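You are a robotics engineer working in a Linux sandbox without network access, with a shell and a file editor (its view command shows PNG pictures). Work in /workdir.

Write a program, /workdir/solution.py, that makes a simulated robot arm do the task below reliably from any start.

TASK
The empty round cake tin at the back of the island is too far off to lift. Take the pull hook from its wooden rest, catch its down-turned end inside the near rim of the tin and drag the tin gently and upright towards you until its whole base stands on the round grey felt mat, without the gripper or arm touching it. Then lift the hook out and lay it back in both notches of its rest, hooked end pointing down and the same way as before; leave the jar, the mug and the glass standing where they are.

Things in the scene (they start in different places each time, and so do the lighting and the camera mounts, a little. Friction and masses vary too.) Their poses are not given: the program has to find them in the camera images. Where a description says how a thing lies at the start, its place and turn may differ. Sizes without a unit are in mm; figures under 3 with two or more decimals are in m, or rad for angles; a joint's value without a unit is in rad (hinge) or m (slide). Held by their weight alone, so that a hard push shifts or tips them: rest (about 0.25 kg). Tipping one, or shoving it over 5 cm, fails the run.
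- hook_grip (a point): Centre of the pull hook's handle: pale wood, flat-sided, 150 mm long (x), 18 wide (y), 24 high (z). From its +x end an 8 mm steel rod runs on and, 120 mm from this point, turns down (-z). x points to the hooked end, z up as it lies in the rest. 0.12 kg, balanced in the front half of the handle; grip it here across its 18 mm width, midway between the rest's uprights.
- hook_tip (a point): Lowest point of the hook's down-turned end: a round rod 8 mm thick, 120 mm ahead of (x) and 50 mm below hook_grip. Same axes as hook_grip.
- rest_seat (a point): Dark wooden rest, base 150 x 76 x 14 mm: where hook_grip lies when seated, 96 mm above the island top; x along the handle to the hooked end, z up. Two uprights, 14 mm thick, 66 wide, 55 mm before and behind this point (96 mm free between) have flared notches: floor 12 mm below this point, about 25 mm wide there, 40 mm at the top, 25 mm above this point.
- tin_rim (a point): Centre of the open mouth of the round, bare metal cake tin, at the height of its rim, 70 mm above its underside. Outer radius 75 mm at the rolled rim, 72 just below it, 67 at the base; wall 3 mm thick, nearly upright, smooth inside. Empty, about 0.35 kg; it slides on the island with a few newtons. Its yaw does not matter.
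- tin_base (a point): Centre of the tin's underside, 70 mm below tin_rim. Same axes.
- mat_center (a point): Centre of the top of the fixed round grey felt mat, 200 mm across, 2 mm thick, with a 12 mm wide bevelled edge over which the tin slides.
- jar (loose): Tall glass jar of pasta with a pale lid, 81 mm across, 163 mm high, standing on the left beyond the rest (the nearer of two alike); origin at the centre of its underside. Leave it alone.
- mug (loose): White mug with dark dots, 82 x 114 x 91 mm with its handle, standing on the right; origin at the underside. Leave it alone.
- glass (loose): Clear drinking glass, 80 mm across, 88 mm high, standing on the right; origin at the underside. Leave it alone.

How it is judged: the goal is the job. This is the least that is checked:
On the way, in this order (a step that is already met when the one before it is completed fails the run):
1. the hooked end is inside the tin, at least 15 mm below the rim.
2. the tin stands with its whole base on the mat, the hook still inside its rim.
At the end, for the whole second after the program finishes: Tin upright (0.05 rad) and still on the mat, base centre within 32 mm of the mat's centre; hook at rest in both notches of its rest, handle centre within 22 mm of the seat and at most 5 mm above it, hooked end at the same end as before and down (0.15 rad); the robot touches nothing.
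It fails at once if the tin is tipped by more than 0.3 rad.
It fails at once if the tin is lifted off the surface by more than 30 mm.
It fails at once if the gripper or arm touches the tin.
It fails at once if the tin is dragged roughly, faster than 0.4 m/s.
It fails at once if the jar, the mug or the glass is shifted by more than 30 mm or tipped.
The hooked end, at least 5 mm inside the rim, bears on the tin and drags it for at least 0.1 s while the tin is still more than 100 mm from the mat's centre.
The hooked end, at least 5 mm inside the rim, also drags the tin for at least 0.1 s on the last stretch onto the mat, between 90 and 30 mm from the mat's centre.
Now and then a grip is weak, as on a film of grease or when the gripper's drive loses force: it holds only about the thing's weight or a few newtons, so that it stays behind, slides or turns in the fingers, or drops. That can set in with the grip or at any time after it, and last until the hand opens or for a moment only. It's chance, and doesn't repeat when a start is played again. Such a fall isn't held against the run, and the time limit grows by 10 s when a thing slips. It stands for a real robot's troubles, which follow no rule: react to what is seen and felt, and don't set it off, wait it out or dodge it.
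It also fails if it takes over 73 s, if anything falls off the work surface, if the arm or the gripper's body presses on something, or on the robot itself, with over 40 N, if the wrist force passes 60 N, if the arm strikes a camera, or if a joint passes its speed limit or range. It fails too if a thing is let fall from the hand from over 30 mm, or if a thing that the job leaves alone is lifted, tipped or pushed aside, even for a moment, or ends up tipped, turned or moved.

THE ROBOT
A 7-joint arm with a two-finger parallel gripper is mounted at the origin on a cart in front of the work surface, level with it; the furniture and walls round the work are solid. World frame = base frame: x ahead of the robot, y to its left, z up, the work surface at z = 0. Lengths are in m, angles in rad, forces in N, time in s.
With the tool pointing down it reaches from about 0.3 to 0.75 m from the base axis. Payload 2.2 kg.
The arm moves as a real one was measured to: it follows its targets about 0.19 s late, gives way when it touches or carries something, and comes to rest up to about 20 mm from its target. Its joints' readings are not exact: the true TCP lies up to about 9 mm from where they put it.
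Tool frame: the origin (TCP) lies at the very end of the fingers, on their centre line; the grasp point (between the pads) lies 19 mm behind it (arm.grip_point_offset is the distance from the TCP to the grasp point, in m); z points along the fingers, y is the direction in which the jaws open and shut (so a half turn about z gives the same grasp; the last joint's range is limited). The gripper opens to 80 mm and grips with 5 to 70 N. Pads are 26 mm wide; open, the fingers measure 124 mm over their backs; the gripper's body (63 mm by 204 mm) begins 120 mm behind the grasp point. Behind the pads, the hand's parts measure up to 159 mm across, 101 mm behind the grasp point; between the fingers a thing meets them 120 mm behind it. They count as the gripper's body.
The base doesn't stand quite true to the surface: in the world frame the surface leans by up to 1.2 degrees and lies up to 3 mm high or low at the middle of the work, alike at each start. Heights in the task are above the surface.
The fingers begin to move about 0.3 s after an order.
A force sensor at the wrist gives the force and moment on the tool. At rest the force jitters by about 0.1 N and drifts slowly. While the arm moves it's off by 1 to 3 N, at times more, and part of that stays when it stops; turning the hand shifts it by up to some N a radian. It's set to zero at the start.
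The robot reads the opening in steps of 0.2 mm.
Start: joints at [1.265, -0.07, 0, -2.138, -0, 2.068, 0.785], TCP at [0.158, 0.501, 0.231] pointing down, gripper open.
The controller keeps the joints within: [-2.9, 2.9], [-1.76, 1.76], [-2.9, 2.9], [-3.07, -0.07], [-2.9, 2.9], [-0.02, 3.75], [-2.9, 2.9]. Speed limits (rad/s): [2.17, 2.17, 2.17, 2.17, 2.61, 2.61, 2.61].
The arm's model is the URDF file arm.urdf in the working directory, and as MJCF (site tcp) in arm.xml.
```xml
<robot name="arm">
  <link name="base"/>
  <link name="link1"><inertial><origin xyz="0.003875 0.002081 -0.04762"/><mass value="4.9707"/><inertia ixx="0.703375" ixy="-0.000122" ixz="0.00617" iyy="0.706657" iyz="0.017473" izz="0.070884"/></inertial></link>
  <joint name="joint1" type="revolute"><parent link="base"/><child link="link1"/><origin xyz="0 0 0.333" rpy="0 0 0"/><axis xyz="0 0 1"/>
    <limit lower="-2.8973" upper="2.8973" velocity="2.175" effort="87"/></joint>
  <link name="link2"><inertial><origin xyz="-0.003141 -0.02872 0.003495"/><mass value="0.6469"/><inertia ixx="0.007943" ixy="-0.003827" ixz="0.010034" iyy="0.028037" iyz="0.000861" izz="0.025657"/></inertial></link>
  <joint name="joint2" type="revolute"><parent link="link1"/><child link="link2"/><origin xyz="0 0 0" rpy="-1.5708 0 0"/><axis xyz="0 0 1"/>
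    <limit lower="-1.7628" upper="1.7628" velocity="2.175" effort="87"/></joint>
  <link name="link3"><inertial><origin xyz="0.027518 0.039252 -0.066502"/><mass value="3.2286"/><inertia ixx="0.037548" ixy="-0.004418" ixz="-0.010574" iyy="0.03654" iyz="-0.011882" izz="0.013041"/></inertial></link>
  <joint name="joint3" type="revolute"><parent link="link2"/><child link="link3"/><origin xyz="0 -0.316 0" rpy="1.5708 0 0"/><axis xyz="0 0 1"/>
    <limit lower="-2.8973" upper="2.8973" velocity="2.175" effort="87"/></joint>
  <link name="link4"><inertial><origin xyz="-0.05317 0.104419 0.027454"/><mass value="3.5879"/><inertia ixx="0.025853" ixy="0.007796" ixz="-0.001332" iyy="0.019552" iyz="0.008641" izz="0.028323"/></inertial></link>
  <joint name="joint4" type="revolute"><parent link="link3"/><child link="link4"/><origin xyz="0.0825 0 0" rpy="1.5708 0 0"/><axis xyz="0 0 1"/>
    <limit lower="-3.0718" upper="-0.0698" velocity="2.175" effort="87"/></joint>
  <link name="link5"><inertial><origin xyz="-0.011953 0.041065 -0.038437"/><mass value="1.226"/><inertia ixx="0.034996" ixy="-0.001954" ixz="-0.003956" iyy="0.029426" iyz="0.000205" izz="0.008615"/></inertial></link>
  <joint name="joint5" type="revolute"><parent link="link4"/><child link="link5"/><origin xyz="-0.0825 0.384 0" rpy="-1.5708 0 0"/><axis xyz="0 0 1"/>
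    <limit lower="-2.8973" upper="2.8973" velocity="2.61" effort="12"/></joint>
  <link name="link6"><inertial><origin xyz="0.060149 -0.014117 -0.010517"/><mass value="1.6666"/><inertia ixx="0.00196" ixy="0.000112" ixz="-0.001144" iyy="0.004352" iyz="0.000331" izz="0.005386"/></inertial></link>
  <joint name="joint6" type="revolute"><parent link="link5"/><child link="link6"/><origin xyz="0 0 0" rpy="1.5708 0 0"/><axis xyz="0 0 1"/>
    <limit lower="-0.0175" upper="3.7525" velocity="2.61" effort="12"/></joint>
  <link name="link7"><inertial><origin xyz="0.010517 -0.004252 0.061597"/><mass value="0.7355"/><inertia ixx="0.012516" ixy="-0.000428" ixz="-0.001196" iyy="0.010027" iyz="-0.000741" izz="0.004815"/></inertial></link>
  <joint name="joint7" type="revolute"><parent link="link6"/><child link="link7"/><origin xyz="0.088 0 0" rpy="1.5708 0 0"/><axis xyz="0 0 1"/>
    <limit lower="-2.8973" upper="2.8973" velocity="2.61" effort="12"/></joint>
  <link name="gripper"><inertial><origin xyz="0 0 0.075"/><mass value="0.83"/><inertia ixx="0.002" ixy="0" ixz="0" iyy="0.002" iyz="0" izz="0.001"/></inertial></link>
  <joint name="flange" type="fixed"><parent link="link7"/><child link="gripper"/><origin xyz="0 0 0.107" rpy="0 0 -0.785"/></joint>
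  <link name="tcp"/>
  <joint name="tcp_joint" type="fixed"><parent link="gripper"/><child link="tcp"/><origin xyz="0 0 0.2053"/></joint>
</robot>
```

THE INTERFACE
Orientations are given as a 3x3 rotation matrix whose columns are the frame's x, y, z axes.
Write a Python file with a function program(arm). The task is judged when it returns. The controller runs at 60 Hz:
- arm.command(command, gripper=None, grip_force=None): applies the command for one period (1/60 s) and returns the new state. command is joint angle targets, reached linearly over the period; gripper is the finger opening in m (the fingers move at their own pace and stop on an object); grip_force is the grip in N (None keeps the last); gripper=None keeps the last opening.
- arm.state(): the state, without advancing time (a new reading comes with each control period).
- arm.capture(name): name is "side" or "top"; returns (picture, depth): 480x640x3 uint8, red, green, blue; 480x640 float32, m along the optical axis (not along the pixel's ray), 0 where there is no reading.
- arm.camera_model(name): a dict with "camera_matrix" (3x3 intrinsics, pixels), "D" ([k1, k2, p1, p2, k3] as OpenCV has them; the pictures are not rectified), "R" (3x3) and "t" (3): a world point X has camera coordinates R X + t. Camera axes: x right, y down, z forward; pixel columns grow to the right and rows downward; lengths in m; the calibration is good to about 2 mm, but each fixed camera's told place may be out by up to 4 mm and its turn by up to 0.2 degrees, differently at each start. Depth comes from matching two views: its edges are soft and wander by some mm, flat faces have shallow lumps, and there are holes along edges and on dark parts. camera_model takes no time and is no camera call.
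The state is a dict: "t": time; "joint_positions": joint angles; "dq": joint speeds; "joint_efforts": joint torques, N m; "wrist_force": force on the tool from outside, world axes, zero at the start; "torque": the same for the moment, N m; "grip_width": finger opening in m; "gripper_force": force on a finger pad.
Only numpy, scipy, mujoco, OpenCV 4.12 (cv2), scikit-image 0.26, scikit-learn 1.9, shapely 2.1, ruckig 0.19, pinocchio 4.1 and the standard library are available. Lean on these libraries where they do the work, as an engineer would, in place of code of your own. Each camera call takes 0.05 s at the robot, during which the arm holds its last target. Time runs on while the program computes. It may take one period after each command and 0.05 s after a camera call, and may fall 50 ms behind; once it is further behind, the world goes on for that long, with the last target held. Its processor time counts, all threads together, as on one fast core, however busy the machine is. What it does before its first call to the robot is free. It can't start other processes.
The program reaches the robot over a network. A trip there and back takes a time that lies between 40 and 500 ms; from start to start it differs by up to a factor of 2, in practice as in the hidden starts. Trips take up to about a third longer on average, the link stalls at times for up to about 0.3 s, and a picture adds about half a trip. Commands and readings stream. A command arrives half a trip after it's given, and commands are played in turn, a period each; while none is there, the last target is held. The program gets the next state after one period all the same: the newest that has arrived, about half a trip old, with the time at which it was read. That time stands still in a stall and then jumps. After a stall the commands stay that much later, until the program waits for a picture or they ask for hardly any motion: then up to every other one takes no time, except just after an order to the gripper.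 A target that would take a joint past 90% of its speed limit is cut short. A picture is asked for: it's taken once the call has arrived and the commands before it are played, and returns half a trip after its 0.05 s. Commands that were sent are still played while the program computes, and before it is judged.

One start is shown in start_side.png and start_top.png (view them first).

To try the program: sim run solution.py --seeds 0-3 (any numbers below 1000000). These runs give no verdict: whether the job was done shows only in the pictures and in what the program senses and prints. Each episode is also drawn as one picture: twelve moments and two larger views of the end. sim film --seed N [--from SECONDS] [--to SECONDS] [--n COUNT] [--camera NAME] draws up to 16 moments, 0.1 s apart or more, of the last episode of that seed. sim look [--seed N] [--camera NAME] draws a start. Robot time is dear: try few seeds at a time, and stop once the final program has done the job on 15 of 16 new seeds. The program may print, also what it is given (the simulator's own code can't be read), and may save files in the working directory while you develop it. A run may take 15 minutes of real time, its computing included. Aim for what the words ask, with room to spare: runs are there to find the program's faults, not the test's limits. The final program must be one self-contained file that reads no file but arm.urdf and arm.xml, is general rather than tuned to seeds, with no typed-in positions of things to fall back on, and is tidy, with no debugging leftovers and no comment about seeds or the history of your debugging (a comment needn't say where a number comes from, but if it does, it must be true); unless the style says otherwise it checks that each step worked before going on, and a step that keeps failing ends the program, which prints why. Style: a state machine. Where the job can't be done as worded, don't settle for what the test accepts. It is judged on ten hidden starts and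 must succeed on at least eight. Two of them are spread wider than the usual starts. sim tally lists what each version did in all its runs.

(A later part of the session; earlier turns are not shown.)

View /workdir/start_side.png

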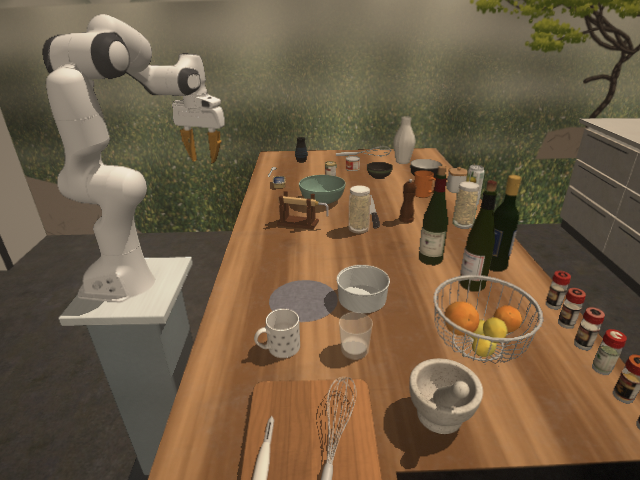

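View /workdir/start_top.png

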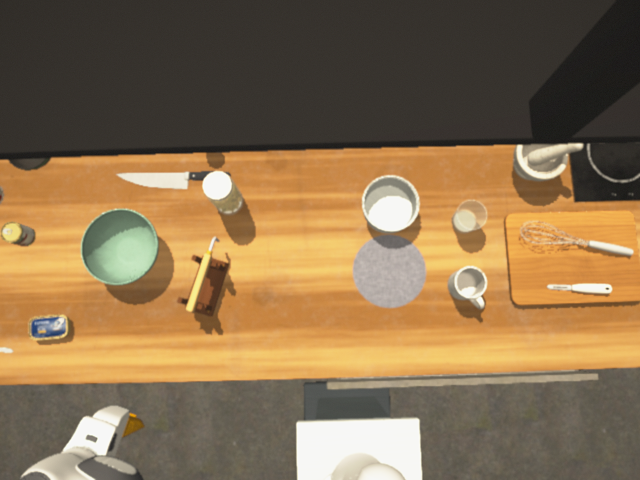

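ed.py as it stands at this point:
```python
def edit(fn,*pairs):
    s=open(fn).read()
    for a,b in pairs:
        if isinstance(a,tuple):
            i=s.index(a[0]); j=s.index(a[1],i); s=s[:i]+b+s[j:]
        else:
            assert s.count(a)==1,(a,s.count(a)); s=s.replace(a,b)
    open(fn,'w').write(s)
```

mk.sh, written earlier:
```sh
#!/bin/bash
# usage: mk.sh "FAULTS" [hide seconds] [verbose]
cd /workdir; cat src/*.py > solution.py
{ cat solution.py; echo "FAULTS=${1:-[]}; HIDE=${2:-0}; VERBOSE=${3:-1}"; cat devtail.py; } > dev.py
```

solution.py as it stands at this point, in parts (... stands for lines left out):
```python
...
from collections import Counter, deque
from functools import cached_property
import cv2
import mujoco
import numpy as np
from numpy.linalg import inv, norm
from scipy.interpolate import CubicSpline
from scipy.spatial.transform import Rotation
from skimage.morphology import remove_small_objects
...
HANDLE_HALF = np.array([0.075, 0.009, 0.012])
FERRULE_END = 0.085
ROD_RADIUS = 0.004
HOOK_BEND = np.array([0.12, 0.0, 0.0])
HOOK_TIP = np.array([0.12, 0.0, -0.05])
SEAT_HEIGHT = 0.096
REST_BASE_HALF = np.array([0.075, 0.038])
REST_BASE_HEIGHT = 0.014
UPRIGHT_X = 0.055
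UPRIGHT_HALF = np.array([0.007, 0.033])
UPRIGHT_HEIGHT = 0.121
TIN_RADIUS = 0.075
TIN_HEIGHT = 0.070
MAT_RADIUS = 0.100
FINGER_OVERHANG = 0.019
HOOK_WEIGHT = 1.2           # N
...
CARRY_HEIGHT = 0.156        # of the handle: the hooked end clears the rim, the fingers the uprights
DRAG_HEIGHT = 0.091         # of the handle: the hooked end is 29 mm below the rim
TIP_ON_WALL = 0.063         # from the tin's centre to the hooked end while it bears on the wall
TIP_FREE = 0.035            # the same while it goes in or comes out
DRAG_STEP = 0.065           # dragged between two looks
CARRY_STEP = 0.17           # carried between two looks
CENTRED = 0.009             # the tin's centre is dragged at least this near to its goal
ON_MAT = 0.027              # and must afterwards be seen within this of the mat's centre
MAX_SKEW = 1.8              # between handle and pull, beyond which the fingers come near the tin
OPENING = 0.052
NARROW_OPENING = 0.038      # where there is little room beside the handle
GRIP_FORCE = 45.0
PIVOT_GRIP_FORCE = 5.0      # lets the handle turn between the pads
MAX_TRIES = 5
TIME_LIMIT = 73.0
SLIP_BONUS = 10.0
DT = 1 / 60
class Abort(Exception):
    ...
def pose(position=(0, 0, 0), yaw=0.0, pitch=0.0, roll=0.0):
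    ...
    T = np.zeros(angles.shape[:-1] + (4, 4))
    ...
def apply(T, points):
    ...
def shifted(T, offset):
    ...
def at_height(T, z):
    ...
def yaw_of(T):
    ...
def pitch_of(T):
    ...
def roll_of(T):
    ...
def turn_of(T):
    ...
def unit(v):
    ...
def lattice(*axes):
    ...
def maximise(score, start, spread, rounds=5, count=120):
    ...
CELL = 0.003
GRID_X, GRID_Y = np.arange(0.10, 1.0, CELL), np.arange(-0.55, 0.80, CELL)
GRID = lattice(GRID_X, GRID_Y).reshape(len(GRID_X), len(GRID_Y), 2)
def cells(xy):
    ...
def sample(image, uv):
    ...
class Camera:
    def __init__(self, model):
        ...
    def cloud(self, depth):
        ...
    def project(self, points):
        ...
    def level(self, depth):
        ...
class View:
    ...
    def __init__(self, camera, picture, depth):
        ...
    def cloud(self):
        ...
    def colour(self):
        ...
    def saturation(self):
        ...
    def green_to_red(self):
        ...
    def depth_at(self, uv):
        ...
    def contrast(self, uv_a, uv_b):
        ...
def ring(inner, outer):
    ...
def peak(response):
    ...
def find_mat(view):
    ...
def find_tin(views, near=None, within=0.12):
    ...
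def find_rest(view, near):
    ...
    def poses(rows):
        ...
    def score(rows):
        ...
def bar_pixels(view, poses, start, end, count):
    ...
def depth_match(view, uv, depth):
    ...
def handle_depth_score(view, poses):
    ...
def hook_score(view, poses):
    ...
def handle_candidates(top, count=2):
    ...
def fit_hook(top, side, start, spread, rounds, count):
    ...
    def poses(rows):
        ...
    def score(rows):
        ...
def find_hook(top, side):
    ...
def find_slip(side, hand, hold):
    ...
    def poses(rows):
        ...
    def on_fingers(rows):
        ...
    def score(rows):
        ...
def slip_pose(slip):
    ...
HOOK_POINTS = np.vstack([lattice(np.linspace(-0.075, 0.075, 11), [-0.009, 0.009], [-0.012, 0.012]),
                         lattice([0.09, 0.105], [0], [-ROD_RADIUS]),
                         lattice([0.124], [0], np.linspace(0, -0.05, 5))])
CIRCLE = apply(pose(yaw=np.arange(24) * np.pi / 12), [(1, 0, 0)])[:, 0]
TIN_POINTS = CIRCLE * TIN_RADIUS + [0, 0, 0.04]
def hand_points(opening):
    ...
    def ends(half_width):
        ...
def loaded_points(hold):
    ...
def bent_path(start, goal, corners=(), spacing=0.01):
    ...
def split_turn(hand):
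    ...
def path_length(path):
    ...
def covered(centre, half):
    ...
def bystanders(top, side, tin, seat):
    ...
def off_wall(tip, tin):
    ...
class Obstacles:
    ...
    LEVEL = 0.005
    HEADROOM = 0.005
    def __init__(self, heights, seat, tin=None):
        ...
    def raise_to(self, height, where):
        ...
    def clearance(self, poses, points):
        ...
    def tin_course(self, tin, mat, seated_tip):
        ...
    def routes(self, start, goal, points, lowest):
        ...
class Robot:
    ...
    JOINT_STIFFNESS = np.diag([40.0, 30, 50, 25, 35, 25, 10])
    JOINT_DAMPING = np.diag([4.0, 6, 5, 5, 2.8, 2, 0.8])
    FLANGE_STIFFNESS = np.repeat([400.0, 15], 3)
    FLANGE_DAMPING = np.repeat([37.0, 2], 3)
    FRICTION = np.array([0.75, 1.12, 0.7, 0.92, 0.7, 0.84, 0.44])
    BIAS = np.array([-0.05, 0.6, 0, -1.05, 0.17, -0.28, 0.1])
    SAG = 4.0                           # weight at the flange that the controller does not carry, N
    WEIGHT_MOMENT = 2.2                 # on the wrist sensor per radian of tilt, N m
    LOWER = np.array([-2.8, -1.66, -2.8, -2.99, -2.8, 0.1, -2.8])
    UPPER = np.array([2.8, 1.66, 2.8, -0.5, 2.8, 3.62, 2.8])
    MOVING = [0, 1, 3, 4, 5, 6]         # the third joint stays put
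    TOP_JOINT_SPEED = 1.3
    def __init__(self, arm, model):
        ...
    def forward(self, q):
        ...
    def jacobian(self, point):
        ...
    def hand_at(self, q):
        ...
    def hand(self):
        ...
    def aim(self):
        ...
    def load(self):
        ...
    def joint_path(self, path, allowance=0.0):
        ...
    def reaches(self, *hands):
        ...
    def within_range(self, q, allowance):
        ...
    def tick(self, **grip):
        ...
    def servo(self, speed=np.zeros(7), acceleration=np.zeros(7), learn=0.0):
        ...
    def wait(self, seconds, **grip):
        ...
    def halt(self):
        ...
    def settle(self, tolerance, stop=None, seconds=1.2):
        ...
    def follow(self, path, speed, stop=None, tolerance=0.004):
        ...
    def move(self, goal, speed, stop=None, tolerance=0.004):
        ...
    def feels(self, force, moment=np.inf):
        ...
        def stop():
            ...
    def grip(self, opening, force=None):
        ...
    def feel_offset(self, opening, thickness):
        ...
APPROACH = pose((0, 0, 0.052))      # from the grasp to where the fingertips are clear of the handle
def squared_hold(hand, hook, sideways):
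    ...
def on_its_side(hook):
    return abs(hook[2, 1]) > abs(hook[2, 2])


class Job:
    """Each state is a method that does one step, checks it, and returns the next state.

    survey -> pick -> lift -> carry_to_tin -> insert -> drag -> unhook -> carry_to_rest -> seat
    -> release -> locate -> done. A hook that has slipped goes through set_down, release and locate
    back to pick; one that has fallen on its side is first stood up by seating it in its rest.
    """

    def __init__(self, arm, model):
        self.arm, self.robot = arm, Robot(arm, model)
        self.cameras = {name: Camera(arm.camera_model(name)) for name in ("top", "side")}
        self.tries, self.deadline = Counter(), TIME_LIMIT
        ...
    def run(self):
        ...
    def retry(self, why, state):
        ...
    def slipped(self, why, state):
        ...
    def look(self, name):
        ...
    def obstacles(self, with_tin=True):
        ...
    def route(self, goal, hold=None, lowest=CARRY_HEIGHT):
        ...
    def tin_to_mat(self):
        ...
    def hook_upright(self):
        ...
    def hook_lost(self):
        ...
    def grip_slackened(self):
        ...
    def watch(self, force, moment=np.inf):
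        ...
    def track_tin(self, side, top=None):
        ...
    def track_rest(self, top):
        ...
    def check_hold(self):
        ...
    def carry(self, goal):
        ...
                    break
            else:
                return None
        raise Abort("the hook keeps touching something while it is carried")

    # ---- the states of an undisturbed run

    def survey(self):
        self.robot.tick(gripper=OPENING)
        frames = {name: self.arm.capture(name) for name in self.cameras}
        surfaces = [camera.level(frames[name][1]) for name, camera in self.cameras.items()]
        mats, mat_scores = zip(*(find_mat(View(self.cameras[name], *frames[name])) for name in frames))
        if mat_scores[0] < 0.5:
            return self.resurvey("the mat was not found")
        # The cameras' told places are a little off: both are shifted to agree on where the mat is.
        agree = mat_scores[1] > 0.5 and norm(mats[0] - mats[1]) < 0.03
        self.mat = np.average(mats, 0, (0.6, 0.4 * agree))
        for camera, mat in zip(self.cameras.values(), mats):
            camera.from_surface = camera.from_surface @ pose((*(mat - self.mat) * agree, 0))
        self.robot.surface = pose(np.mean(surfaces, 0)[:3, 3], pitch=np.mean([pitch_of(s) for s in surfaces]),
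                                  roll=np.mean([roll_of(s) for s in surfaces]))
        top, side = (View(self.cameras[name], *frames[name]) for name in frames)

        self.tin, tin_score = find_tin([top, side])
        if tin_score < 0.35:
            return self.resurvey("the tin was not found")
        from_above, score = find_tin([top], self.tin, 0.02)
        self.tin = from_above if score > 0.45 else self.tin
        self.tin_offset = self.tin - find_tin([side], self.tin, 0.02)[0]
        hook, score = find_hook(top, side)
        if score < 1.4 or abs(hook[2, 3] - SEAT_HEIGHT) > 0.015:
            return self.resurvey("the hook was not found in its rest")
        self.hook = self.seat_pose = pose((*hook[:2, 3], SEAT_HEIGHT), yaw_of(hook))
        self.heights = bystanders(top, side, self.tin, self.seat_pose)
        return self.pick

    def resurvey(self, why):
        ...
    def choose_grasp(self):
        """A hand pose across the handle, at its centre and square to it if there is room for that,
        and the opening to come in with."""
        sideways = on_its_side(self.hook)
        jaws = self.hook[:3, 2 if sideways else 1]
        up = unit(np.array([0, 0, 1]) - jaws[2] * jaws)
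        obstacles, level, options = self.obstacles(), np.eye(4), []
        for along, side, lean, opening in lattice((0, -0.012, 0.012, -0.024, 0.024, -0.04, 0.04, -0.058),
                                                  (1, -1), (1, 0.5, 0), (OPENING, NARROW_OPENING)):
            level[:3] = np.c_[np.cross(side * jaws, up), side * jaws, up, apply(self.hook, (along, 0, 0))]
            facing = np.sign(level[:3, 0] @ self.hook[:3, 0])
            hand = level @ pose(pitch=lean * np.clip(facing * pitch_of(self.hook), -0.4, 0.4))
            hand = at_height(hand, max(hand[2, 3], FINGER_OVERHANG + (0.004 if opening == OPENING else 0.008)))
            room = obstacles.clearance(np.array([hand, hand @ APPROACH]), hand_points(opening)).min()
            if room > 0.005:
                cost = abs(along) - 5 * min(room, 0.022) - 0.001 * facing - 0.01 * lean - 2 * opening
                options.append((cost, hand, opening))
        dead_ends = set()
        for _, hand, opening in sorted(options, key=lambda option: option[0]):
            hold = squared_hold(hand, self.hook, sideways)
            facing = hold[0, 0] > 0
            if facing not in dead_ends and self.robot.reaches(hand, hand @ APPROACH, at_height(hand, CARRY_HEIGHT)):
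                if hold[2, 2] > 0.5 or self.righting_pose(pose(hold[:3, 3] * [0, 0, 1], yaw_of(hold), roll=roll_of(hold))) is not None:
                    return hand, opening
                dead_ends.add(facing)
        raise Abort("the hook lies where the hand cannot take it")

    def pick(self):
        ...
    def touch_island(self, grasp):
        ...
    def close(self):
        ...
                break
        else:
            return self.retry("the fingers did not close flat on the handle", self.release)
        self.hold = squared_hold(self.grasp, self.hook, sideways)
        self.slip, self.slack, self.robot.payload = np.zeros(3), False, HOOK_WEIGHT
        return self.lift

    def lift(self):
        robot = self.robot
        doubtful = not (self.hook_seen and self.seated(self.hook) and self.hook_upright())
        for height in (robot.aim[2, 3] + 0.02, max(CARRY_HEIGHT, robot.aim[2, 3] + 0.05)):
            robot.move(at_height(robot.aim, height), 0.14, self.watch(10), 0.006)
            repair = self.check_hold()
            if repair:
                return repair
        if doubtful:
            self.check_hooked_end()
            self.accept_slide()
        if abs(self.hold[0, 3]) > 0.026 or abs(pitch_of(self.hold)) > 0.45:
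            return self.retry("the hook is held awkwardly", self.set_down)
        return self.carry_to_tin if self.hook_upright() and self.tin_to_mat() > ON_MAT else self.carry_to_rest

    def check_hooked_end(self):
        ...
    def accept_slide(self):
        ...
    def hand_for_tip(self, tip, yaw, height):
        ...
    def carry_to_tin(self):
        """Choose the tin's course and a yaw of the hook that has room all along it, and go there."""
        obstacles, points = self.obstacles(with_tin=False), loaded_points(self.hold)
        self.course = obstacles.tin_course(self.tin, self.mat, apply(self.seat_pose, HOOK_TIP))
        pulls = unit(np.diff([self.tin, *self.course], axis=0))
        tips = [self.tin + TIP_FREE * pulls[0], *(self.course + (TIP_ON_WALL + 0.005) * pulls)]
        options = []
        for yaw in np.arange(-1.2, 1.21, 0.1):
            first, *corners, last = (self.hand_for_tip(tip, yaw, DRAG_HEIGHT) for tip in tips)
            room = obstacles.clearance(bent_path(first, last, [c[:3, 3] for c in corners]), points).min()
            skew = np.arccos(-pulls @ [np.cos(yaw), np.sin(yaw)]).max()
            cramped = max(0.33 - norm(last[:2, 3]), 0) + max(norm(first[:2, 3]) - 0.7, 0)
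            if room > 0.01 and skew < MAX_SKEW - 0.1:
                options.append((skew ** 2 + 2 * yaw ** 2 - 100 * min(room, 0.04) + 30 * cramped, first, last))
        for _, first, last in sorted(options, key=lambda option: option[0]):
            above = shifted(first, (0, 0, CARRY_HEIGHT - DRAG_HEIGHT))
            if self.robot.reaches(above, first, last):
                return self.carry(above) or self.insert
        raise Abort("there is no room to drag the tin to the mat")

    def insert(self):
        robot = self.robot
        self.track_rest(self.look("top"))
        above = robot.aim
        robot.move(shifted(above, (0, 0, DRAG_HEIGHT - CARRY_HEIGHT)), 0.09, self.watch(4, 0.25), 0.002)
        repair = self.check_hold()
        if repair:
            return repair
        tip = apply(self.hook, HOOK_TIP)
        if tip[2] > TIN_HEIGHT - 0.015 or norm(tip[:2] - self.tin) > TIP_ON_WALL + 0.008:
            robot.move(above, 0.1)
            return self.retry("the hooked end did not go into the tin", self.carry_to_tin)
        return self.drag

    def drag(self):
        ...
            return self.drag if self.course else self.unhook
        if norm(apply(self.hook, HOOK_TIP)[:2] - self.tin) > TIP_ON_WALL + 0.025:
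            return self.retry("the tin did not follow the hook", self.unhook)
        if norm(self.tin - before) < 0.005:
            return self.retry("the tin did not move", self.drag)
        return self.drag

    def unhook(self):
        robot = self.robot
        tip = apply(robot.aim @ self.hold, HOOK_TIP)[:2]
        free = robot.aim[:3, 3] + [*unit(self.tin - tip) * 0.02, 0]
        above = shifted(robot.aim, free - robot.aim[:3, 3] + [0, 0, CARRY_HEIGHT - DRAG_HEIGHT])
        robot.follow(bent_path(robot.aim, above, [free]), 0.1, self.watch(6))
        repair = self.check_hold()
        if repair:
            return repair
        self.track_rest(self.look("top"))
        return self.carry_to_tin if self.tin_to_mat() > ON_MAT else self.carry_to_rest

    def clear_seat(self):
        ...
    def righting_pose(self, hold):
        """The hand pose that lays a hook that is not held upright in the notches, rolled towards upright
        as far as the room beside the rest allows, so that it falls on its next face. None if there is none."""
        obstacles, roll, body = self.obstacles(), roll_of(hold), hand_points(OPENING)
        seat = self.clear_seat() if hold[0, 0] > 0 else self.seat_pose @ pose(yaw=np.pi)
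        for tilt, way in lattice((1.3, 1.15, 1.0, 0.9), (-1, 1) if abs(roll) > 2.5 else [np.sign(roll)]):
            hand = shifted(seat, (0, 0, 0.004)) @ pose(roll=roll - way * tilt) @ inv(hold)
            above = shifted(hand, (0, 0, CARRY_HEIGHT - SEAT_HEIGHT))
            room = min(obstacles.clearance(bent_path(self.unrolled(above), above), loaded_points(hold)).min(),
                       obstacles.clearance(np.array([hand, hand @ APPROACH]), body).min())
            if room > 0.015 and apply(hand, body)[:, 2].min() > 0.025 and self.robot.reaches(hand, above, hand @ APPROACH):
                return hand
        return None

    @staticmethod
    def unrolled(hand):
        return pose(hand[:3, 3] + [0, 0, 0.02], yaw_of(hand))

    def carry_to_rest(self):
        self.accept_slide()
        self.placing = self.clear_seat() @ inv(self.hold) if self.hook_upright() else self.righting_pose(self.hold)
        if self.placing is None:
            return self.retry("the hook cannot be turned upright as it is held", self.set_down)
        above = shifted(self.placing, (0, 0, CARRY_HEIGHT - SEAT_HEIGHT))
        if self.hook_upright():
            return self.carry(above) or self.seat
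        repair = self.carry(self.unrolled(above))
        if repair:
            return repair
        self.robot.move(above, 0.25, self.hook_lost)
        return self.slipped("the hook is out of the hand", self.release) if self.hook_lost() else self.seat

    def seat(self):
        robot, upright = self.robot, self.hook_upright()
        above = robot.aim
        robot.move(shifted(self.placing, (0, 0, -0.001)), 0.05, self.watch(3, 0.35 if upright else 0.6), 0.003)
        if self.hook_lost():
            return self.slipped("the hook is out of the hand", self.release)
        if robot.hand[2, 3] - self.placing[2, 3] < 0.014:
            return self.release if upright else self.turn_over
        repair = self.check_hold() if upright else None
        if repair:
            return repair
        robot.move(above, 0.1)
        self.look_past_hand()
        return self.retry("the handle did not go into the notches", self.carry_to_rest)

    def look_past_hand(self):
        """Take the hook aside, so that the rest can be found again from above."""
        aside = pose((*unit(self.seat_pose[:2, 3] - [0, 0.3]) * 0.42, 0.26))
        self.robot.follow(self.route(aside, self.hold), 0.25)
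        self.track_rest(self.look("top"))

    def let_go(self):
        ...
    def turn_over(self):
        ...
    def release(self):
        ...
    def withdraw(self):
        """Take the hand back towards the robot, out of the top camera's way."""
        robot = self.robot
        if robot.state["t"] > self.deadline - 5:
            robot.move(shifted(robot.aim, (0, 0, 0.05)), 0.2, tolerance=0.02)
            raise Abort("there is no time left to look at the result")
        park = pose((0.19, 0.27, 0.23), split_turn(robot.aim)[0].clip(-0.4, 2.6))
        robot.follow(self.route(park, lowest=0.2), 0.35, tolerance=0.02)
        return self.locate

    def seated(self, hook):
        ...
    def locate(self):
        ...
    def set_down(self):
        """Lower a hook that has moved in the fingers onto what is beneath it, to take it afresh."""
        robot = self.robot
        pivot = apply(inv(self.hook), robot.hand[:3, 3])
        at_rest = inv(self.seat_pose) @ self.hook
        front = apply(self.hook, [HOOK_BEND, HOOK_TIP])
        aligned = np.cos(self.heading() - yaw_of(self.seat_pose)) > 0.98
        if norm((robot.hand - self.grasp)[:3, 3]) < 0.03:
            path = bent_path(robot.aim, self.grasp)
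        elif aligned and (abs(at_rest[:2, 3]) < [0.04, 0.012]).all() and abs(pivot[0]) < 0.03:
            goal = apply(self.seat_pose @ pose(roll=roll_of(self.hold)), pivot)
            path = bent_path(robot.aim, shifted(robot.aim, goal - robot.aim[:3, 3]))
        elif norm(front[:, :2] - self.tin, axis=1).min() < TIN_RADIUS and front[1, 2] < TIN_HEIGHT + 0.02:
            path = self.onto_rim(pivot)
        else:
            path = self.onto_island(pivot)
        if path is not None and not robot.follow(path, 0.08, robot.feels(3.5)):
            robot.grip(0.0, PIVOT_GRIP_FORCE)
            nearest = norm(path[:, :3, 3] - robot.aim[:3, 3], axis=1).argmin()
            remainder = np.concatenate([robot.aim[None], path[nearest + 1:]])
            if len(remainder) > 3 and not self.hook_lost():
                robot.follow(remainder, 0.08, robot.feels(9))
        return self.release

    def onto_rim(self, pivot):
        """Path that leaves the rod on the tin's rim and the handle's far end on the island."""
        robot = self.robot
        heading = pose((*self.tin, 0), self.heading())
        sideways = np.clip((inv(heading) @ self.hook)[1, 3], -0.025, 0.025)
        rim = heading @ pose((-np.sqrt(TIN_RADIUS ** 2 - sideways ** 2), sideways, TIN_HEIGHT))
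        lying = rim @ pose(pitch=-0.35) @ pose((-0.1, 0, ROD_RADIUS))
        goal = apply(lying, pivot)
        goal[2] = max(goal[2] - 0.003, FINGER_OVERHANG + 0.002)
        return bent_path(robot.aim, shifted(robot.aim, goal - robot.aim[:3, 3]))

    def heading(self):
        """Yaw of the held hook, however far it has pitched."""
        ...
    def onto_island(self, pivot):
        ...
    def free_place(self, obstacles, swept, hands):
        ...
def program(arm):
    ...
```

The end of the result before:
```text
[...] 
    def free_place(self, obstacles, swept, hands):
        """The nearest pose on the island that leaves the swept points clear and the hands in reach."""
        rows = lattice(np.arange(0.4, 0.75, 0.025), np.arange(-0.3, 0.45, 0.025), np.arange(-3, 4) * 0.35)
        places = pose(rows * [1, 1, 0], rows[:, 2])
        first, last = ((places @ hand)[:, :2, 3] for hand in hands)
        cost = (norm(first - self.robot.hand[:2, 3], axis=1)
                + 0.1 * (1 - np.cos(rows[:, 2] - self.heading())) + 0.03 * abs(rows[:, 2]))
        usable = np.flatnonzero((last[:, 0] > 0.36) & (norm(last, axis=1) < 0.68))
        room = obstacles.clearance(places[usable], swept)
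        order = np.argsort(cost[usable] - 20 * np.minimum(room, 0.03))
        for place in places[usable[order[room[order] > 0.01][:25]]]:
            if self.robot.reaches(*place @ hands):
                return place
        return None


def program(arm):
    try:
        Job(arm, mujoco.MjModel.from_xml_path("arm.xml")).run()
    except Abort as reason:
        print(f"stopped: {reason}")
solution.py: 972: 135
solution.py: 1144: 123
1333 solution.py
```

```bash
cd /workdir; python - <<'E'
from ed import edit
edit('src/5_job.py',
("aside = pose((*unit(self.seat_pose[:2, 3] - [0, 0.3]) * 0.42, 0.26))","aside = pose((0.42, self.seat_pose[1, 3] - 0.3, CARRY_HEIGHT + 0.02))"),
("self.deadline - 5","self.deadline - 7"),
("np.arange(-1.2, 1.21, 0.1)","np.linspace(-1.1, 1.1, 23)"),
('''            if room > 0.015 and apply(hand, body)[:, 2].min() > 0.025 and self.robot.reaches(hand, above, hand @ APPROACH):
''','''            off_island = apply(hand, body)[:, 2].min()
            if room > 0.015 and off_island > 0.025 and self.robot.reaches(hand, above, hand @ APPROACH):
'''),
('''            if facing not in dead_ends and self.robot.reaches(hand, hand @ APPROACH, at_height(hand, CARRY_HEIGHT)):
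                if hold[2, 2] > 0.5 or self.righting_pose(pose(hold[:3, 3] * [0, 0, 1], yaw_of(hold), roll=roll_of(hold))) is not None:
''','''            if facing not in dead_ends and self.robot.reaches(hand, hand @ APPROACH, at_height(hand, CARRY_HEIGHT)):
                centred = pose(hold[:3, 3] * [0, 0, 1], yaw_of(hold), roll=roll_of(hold))
                if hold[2, 2] > 0.5 or self.righting_pose(centred) is not None:
'''),
('''        elif norm(front[:, :2] - self.tin, axis=1).min() < TIN_RADIUS and front[1, 2] < TIN_HEIGHT + 0.02:
            path = self.onto_rim(pivot)
        else:
            path = self.onto_island(pivot)
''','''        else:
            path = self.onto_rim(pivot)
            if path is None:
                path = self.onto_island(pivot)
'''),
("        front = apply(self.hook, [HOOK_BEND, HOOK_TIP])\n",""),
('''handle's far end on the island."""
        robot = self.robot
''','''handle's far end on the island.
        None if the hooked end is not in the tin, or the hand has no room for that."""
        robot, front = self.robot, apply(self.hook, [HOOK_BEND, HOOK_TIP])
        if norm(front[:, :2] - self.tin, axis=1).min() > TIN_RADIUS or front[1, 2] > TIN_HEIGHT + 0.02:
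            return None
'''),
('''FINGER_OVERHANG + 0.002)
        return bent_path(robot.aim, shifted(robot.aim, goal - robot.aim[:3, 3]))
''','''FINGER_OVERHANG + 0.002)
        path = bent_path(robot.aim, shifted(robot.aim, goal - robot.aim[:3, 3]))
        roomy = self.obstacles().clearance(path, hand_points(OPENING)).min() > 0.012
        return path if roomy and robot.reaches(path[-1]) else None
'''),
('''    survey -> pick -> lift -> carry_to_tin -> insert -> drag -> unhook -> carry_to_rest -> seat
    -> release -> locate -> done. A hook that has slipped goes through set_down, release and locate
    back to pick; one that has fallen on its side is first stood up by seating it in its rest.
''','''    survey -> pick -> close -> lift -> carry_to_tin -> insert -> drag -> unhook -> carry_to_rest
    -> seat -> release -> withdraw -> locate -> done.
    A hook that has slipped goes through set_down, release, withdraw and locate back to pick. One
    that has fallen over is stood up first, by way of carry_to_rest, seat and turn_over.
'''),
("    def survey(self):\n",'    def survey(self):\n        """Find the island top, the mat, the tin, the hook and everything that is in the way."""\n'),
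("    def lift(self):\n",'    def lift(self):\n        """Lift a little, see that the hook has come along, and lift it clear."""\n'),
("    def insert(self):\n",'    def insert(self):\n        """Lower the hooked end into the tin, a little way from the wall."""\n'),
("    def unhook(self):\n",'    def unhook(self):\n        """Ease the hooked end off the wall and lift it out."""\n'),
("    def carry_to_rest(self):\n",'    def carry_to_rest(self):\n        """Bring the hook over its notches, rolled towards upright if it is not held so."""\n'),
("    def seat(self):\n",'    def seat(self):\n        """Lower the handle into the notches."""\n'),
)
E
./mk.sh; sed -n '/^class Job/,/def carry_to_tin/p' solution.py; awk 'length>120{print FILENAME": "FNR": "length}' solution.py; wc -l src/*; python -m pyflakes solution.py
```

```text
class Job:
    """Each state is a method that does one step, checks it, and returns the next state.

    survey -> pick -> close -> lift -> carry_to_tin -> insert -> drag -> unhook -> carry_to_rest
    -> seat -> release -> withdraw -> locate -> done.
    A hook that has slipped goes through set_down, release, withdraw and locate back to pick. One
    that has fallen over is stood up first, by way of carry_to_rest, seat and turn_over.
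    """

    def __init__(self, arm, model):
        self.arm, self.robot = arm, Robot(arm, model)
        self.cameras = {name: Camera(arm.camera_model(name)) for name in ("top", "side")}
        self.tries, self.deadline = Counter(), TIME_LIMIT
        self.heights = self.mat = self.tin = self.tin_offset = None
        self.course = []            # where the tin is still to be dragged to
        self.seat_pose = None       # of the hook when it lies in its rest
        self.hook = None            # as last seen, or as it was when last in the hand
        self.hook_seen = True       # False while that pose is only expected
        self.grasp = None           # the hand's pose when it last closed
        self.placing = None         # the hand's pose that is to put the hook in its rest
        self.hold = None            # the hook's pose in the hand's frame
        self.slip = np.zeros(3)     # how it has moved from there
        self.slack = False          # the present grip is known to have lost its force
        self.centred = False        # the fingers' sideways error has been felt out

    def run(self):
        state = self.survey
        while state:
            state = state()

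    def retry(self, why, state):
        """Note a failed step and go on with the state that repairs it."""
        self.tries[why] += 1
        print(f"{self.robot.state['t']:.1f} s: {why}")
        if self.tries[why] >= MAX_TRIES:
            raise Abort(f"{why}, {MAX_TRIES} times")
        return state

    def slipped(self, why, state):
        self.deadline = TIME_LIMIT + SLIP_BONUS
        return self.retry(why, state)

    # ---- looking and checking

    def look(self, name):
        return View(self.cameras[name], *self.arm.capture(name))

    def obstacles(self, with_tin=True):
        return Obstacles(self.heights, self.seat_pose, self.tin if with_tin else None)

    def route(self, goal, hold=None, lowest=CARRY_HEIGHT):
        """A clear path within the arm's reach, for the open hand or for the hand with the hook."""
        points = hand_points(OPENING) if hold is None else loaded_points(hold)
        for path in self.obstacles().routes(self.robot.aim, goal, points, lowest):
            if self.robot.joint_path(path[::3]) is not None:
                return path
        raise Abort("there is no clear way for the hand")

    def tin_to_mat(self):
        return norm(self.tin - self.mat)

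    def hook_upright(self):
        return self.hold[2, 2] > 0.5

    def hook_lost(self):
        return self.robot.state["grip_width"] < 0.010

    def grip_slackened(self):
        return not self.slack and self.robot.state["gripper_force"] < GRIP_FORCE / 3

    def watch(self, force, moment=np.inf):
        """Stop condition for moves with the hook: a touch, or a grip that is gone or has slackened."""
        touched = self.robot.feels(force, moment)
        return lambda: touched() or self.hook_lost() or self.grip_slackened()

    def track_tin(self, side, top=None):
        """Update the tin's place from whichever camera sees enough of it. Returns whether one did."""
        centre, score = find_tin([side], self.tin - self.tin_offset)
        centre += self.tin_offset
        if top or score < 0.5:
            from_above = find_tin([top or self.look("top")], self.tin)
            if from_above[1] > min(score, 0.6):
                centre, score = from_above
        if score > 0.35:
            self.tin = centre
        return score > 0.35

    def track_rest(self, top):
        rest = find_rest(top, self.seat_pose)
        if rest is not None:
            moved = inv(at_height(self.seat_pose, 0)) @ rest
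            if norm(moved[:3, 3]) > 0.006 or turn_of(moved) > 0.07:
                self.seat_pose = at_height(rest, SEAT_HEIGHT)

    def check_hold(self):
        """Look at the tin and the held hook. Returns the state that repairs a slip, or None."""
        for _ in range(2):
            side, hand = self.look("side"), self.robot.hand
            self.track_tin(side)
            if self.hook_lost():
                return self.slipped("the hook is out of the hand", self.release)
            slip, score = find_slip(side, hand, self.hold)
            self.slip = slip if score > 0.85 else self.slip
            self.hook = hand @ slip_pose(self.slip) @ self.hold
            if score > 0.85 and (abs(slip) < [0.15, 0.016, 0.014]).all():
                if not self.grip_slackened():
                    return None
                self.slack = True
                aloft = hand[2, 3] > CARRY_HEIGHT - 0.015
                return self.slipped("the grip has slackened", self.carry_to_rest if aloft else self.set_down)
        return self.slipped("the hook has slipped in the fingers", self.set_down)

    def carry(self, goal):
        """Carry the hook to a hand pose, looking at it on the way. Returns a repair state or None."""
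        for _ in range(MAX_TRIES):
            path = self.route(goal, self.hold)
            legs = np.linspace(0, len(path) - 1, 2 + int(path_length(path)[-1] / CARRY_STEP)).astype(int)
            for first, last in zip(legs, legs[1:]):
                arrived = self.robot.follow(path[first:last + 1], 0.2, self.watch(6, 0.5), 0.005)
                repair = self.check_hold()
                if repair:
                    return repair
                if not arrived:
                    self.robot.move(shifted(path[first], (0, 0, 0.02)), 0.1)
                    break
            else:
                return None
        raise Abort("the hook keeps touching something while it is carried")

    # ---- the states of an undisturbed run

    def survey(self):
        """Find the island top, the mat, the tin, the hook and everything that is in the way."""
        self.robot.tick(gripper=OPENING)
        frames = {name: self.arm.capture(name) for name in self.cameras}
        surfaces = [camera.level(frames[name][1]) for name, camera in self.cameras.items()]
        mats, mat_scores = zip(*(find_mat(View(self.cameras[name], *frames[name])) for name in frames))
        if mat_scores[0] < 0.5:
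            return self.resurvey("the mat was not found")
        # The cameras' told places are a little off: both are shifted to agree on where the mat is.
        agree = mat_scores[1] > 0.5 and norm(mats[0] - mats[1]) < 0.03
        self.mat = np.average(mats, 0, (0.6, 0.4 * agree))
        for camera, mat in zip(self.cameras.values(), mats):
            camera.from_surface = camera.from_surface @ pose((*(mat - self.mat) * agree, 0))
        self.robot.surface = pose(np.mean(surfaces, 0)[:3, 3], pitch=np.mean([pitch_of(s) for s in surfaces]),
                                  roll=np.mean([roll_of(s) for s in surfaces]))
        top, side = (View(self.cameras[name], *frames[name]) for name in frames)

        self.tin, tin_score = find_tin([top, side])
        if tin_score < 0.35:
            return self.resurvey("the tin was not found")
        from_above, score = find_tin([top], self.tin, 0.02)
        self.tin = from_above if score > 0.45 else self.tin
        self.tin_offset = self.tin - find_tin([side], self.tin, 0.02)[0]
        hook, score = find_hook(top, side)
        if score < 1.4 or abs(hook[2, 3] - SEAT_HEIGHT) > 0.015:
            return self.resurvey("the hook was not found in its rest")
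        self.hook = self.seat_pose = pose((*hook[:2, 3], SEAT_HEIGHT), yaw_of(hook))
        self.heights = bystanders(top, side, self.tin, self.seat_pose)
        return self.pick

    def resurvey(self, why):
        self.cameras = {name: Camera(self.arm.camera_model(name)) for name in self.cameras}
        return self.retry(why, self.survey)

    def choose_grasp(self):
        """A hand pose across the handle, at its centre and square to it if there is room for that,
        and the opening to come in with."""
        sideways = on_its_side(self.hook)
        jaws = self.hook[:3, 2 if sideways else 1]
        up = unit(np.array([0, 0, 1]) - jaws[2] * jaws)
        obstacles, level, options = self.obstacles(), np.eye(4), []
        for along, side, lean, opening in lattice((0, -0.012, 0.012, -0.024, 0.024, -0.04, 0.04, -0.058),
                                                  (1, -1), (1, 0.5, 0), (OPENING, NARROW_OPENING)):
            level[:3] = np.c_[np.cross(side * jaws, up), side * jaws, up, apply(self.hook, (along, 0, 0))]
            facing = np.sign(level[:3, 0] @ self.hook[:3, 0])
            hand = level @ pose(pitch=lean * np.clip(facing * pitch_of(self.hook), -0.4, 0.4))
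            hand = at_height(hand, max(hand[2, 3], FINGER_OVERHANG + (0.004 if opening == OPENING else 0.008)))
            room = obstacles.clearance(np.array([hand, hand @ APPROACH]), hand_points(opening)).min()
            if room > 0.005:
                cost = abs(along) - 5 * min(room, 0.022) - 0.001 * facing - 0.01 * lean - 2 * opening
                options.append((cost, hand, opening))
        dead_ends = set()
        for _, hand, opening in sorted(options, key=lambda option: option[0]):
            hold = squared_hold(hand, self.hook, sideways)
            facing = hold[0, 0] > 0
            if facing not in dead_ends and self.robot.reaches(hand, hand @ APPROACH, at_height(hand, CARRY_HEIGHT)):
                centred = pose(hold[:3, 3] * [0, 0, 1], yaw_of(hold), roll=roll_of(hold))
                if hold[2, 2] > 0.5 or self.righting_pose(centred) is not None:
                    return hand, opening
                dead_ends.add(facing)
        raise Abort("the hook lies where the hand cannot take it")

    def pick(self):
        """Bring the open fingers round the handle."""
        robot = self.robot
        grasp, opening = self.choose_grasp()
        robot.tick(gripper=opening)
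        low = grasp[2, 3] < FINGER_OVERHANG + 0.012
        if not robot.follow(self.route(grasp @ APPROACH, lowest=0.17), 0.35, robot.feels(15)):
            raise Abort("the hand ran into something on its way to the hook")
        if low:
            self.touch_island(grasp)
            arrived = robot.hand[2, 3] < grasp[2, 3] + 0.008 and robot.move(grasp, 0.1, tolerance=0.002)
        else:
            arrived = robot.move(grasp, 0.1, robot.feels(6), 0.002)
        if not arrived and norm(robot.hand[:3, 3] - grasp[:3, 3]) > 0.008:
            return self.retry("a finger met something beside the handle", self.release)
        if not self.centred:
            # The handle's offset between the fingers is the error of the arm against the cameras.
            error = robot.feel_offset(opening, 2 * HANDLE_HALF[1]) + (inv(grasp) @ robot.hand)[1, 3]
            robot.surface = robot.surface @ pose(error * grasp[:3, 1])
            robot.move(grasp, 0.05, tolerance=0.002)
            self.centred = True
        return self.close

    def touch_island(self, grasp):
        """Feel for the island with the fingertips, and correct the arm's idea of its height."""
        robot = self.robot
        if not robot.move(at_height(grasp, FINGER_OVERHANG - 0.014), 0.04, robot.feels(3)):
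            error = apply(robot.hand, lattice([-0.013, 0.013], [0], [-FINGER_OVERHANG]))[:, 2].min()
            if error < 0.011:
                robot.surface = robot.surface @ pose((0, 0, error))

    def close(self):
        """Grip, and work out the hold: the jaws square the handle, and their gap tells which way."""
        for attempt in range(2):
            if attempt:
                self.robot.grip(NARROW_OPENING)
            width = self.robot.grip(0.0, GRIP_FORCE)
            self.grasp, sideways = self.robot.hand, width > 0.0195
            if 0.013 < width < 0.025 and (self.hook_seen or sideways == on_its_side(self.hook)):
                break
        else:
            return self.retry("the fingers did not close flat on the handle", self.release)
        self.hold = squared_hold(self.grasp, self.hook, sideways)
        self.slip, self.slack, self.robot.payload = np.zeros(3), False, HOOK_WEIGHT
        return self.lift

    def lift(self):
        """Lift a little, see that the hook has come along, and lift it clear."""
        robot = self.robot
        doubtful = not (self.hook_seen and self.seated(self.hook) and self.hook_upright())
        for height in (robot.aim[2, 3] + 0.02, max(CARRY_HEIGHT, robot.aim[2, 3] + 0.05)):
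            robot.move(at_height(robot.aim, height), 0.14, self.watch(10), 0.006)
            repair = self.check_hold()
            if repair:
                return repair
        if doubtful:
            self.check_hooked_end()
            self.accept_slide()
        if abs(self.hold[0, 3]) > 0.026 or abs(pitch_of(self.hold)) > 0.45:
            return self.retry("the hook is held awkwardly", self.set_down)
        return self.carry_to_tin if self.hook_upright() and self.tin_to_mat() > ON_MAT else self.carry_to_rest

    def check_hooked_end(self):
        """Now that it is in the open, see which of the two possible ways the hooked end points."""
        top, side = self.look("top"), self.look("side")
        turns = (np.eye(4), pose(roll=np.pi))
        scores = [fit_hook(top, side, self.hook @ turn, (0.003, 0.002, 0.002, 0.02, 0.02, 0.03), 5, 90)[1]
                  for turn in turns]
        turn = turns[int(scores[1] > scores[0] + 0.02)]
        self.hold, self.hook = self.hold @ turn, self.hook @ turn

    def accept_slide(self):
        """Take a small slide along the handle, as last seen, into the hold."""
        if abs(self.slip[1]) > 0.005:
            self.hold = slip_pose(self.slip * [0, 1, 0]) @ self.hold
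            self.slip[1] = 0

    def hand_for_tip(self, tip, yaw, height):
        """The hand pose that holds the hook level, with its hooked end over the point tip."""
        return pose((*tip, height), yaw) @ pose(-HOOK_BEND) @ inv(self.hold)

    def carry_to_tin(self):
  125 src/1_head.py
  298 src/2_see.py
  148 src/3_plan.py
  199 src/4_robot.py
  576 src/5_job.py
 1346 total
```

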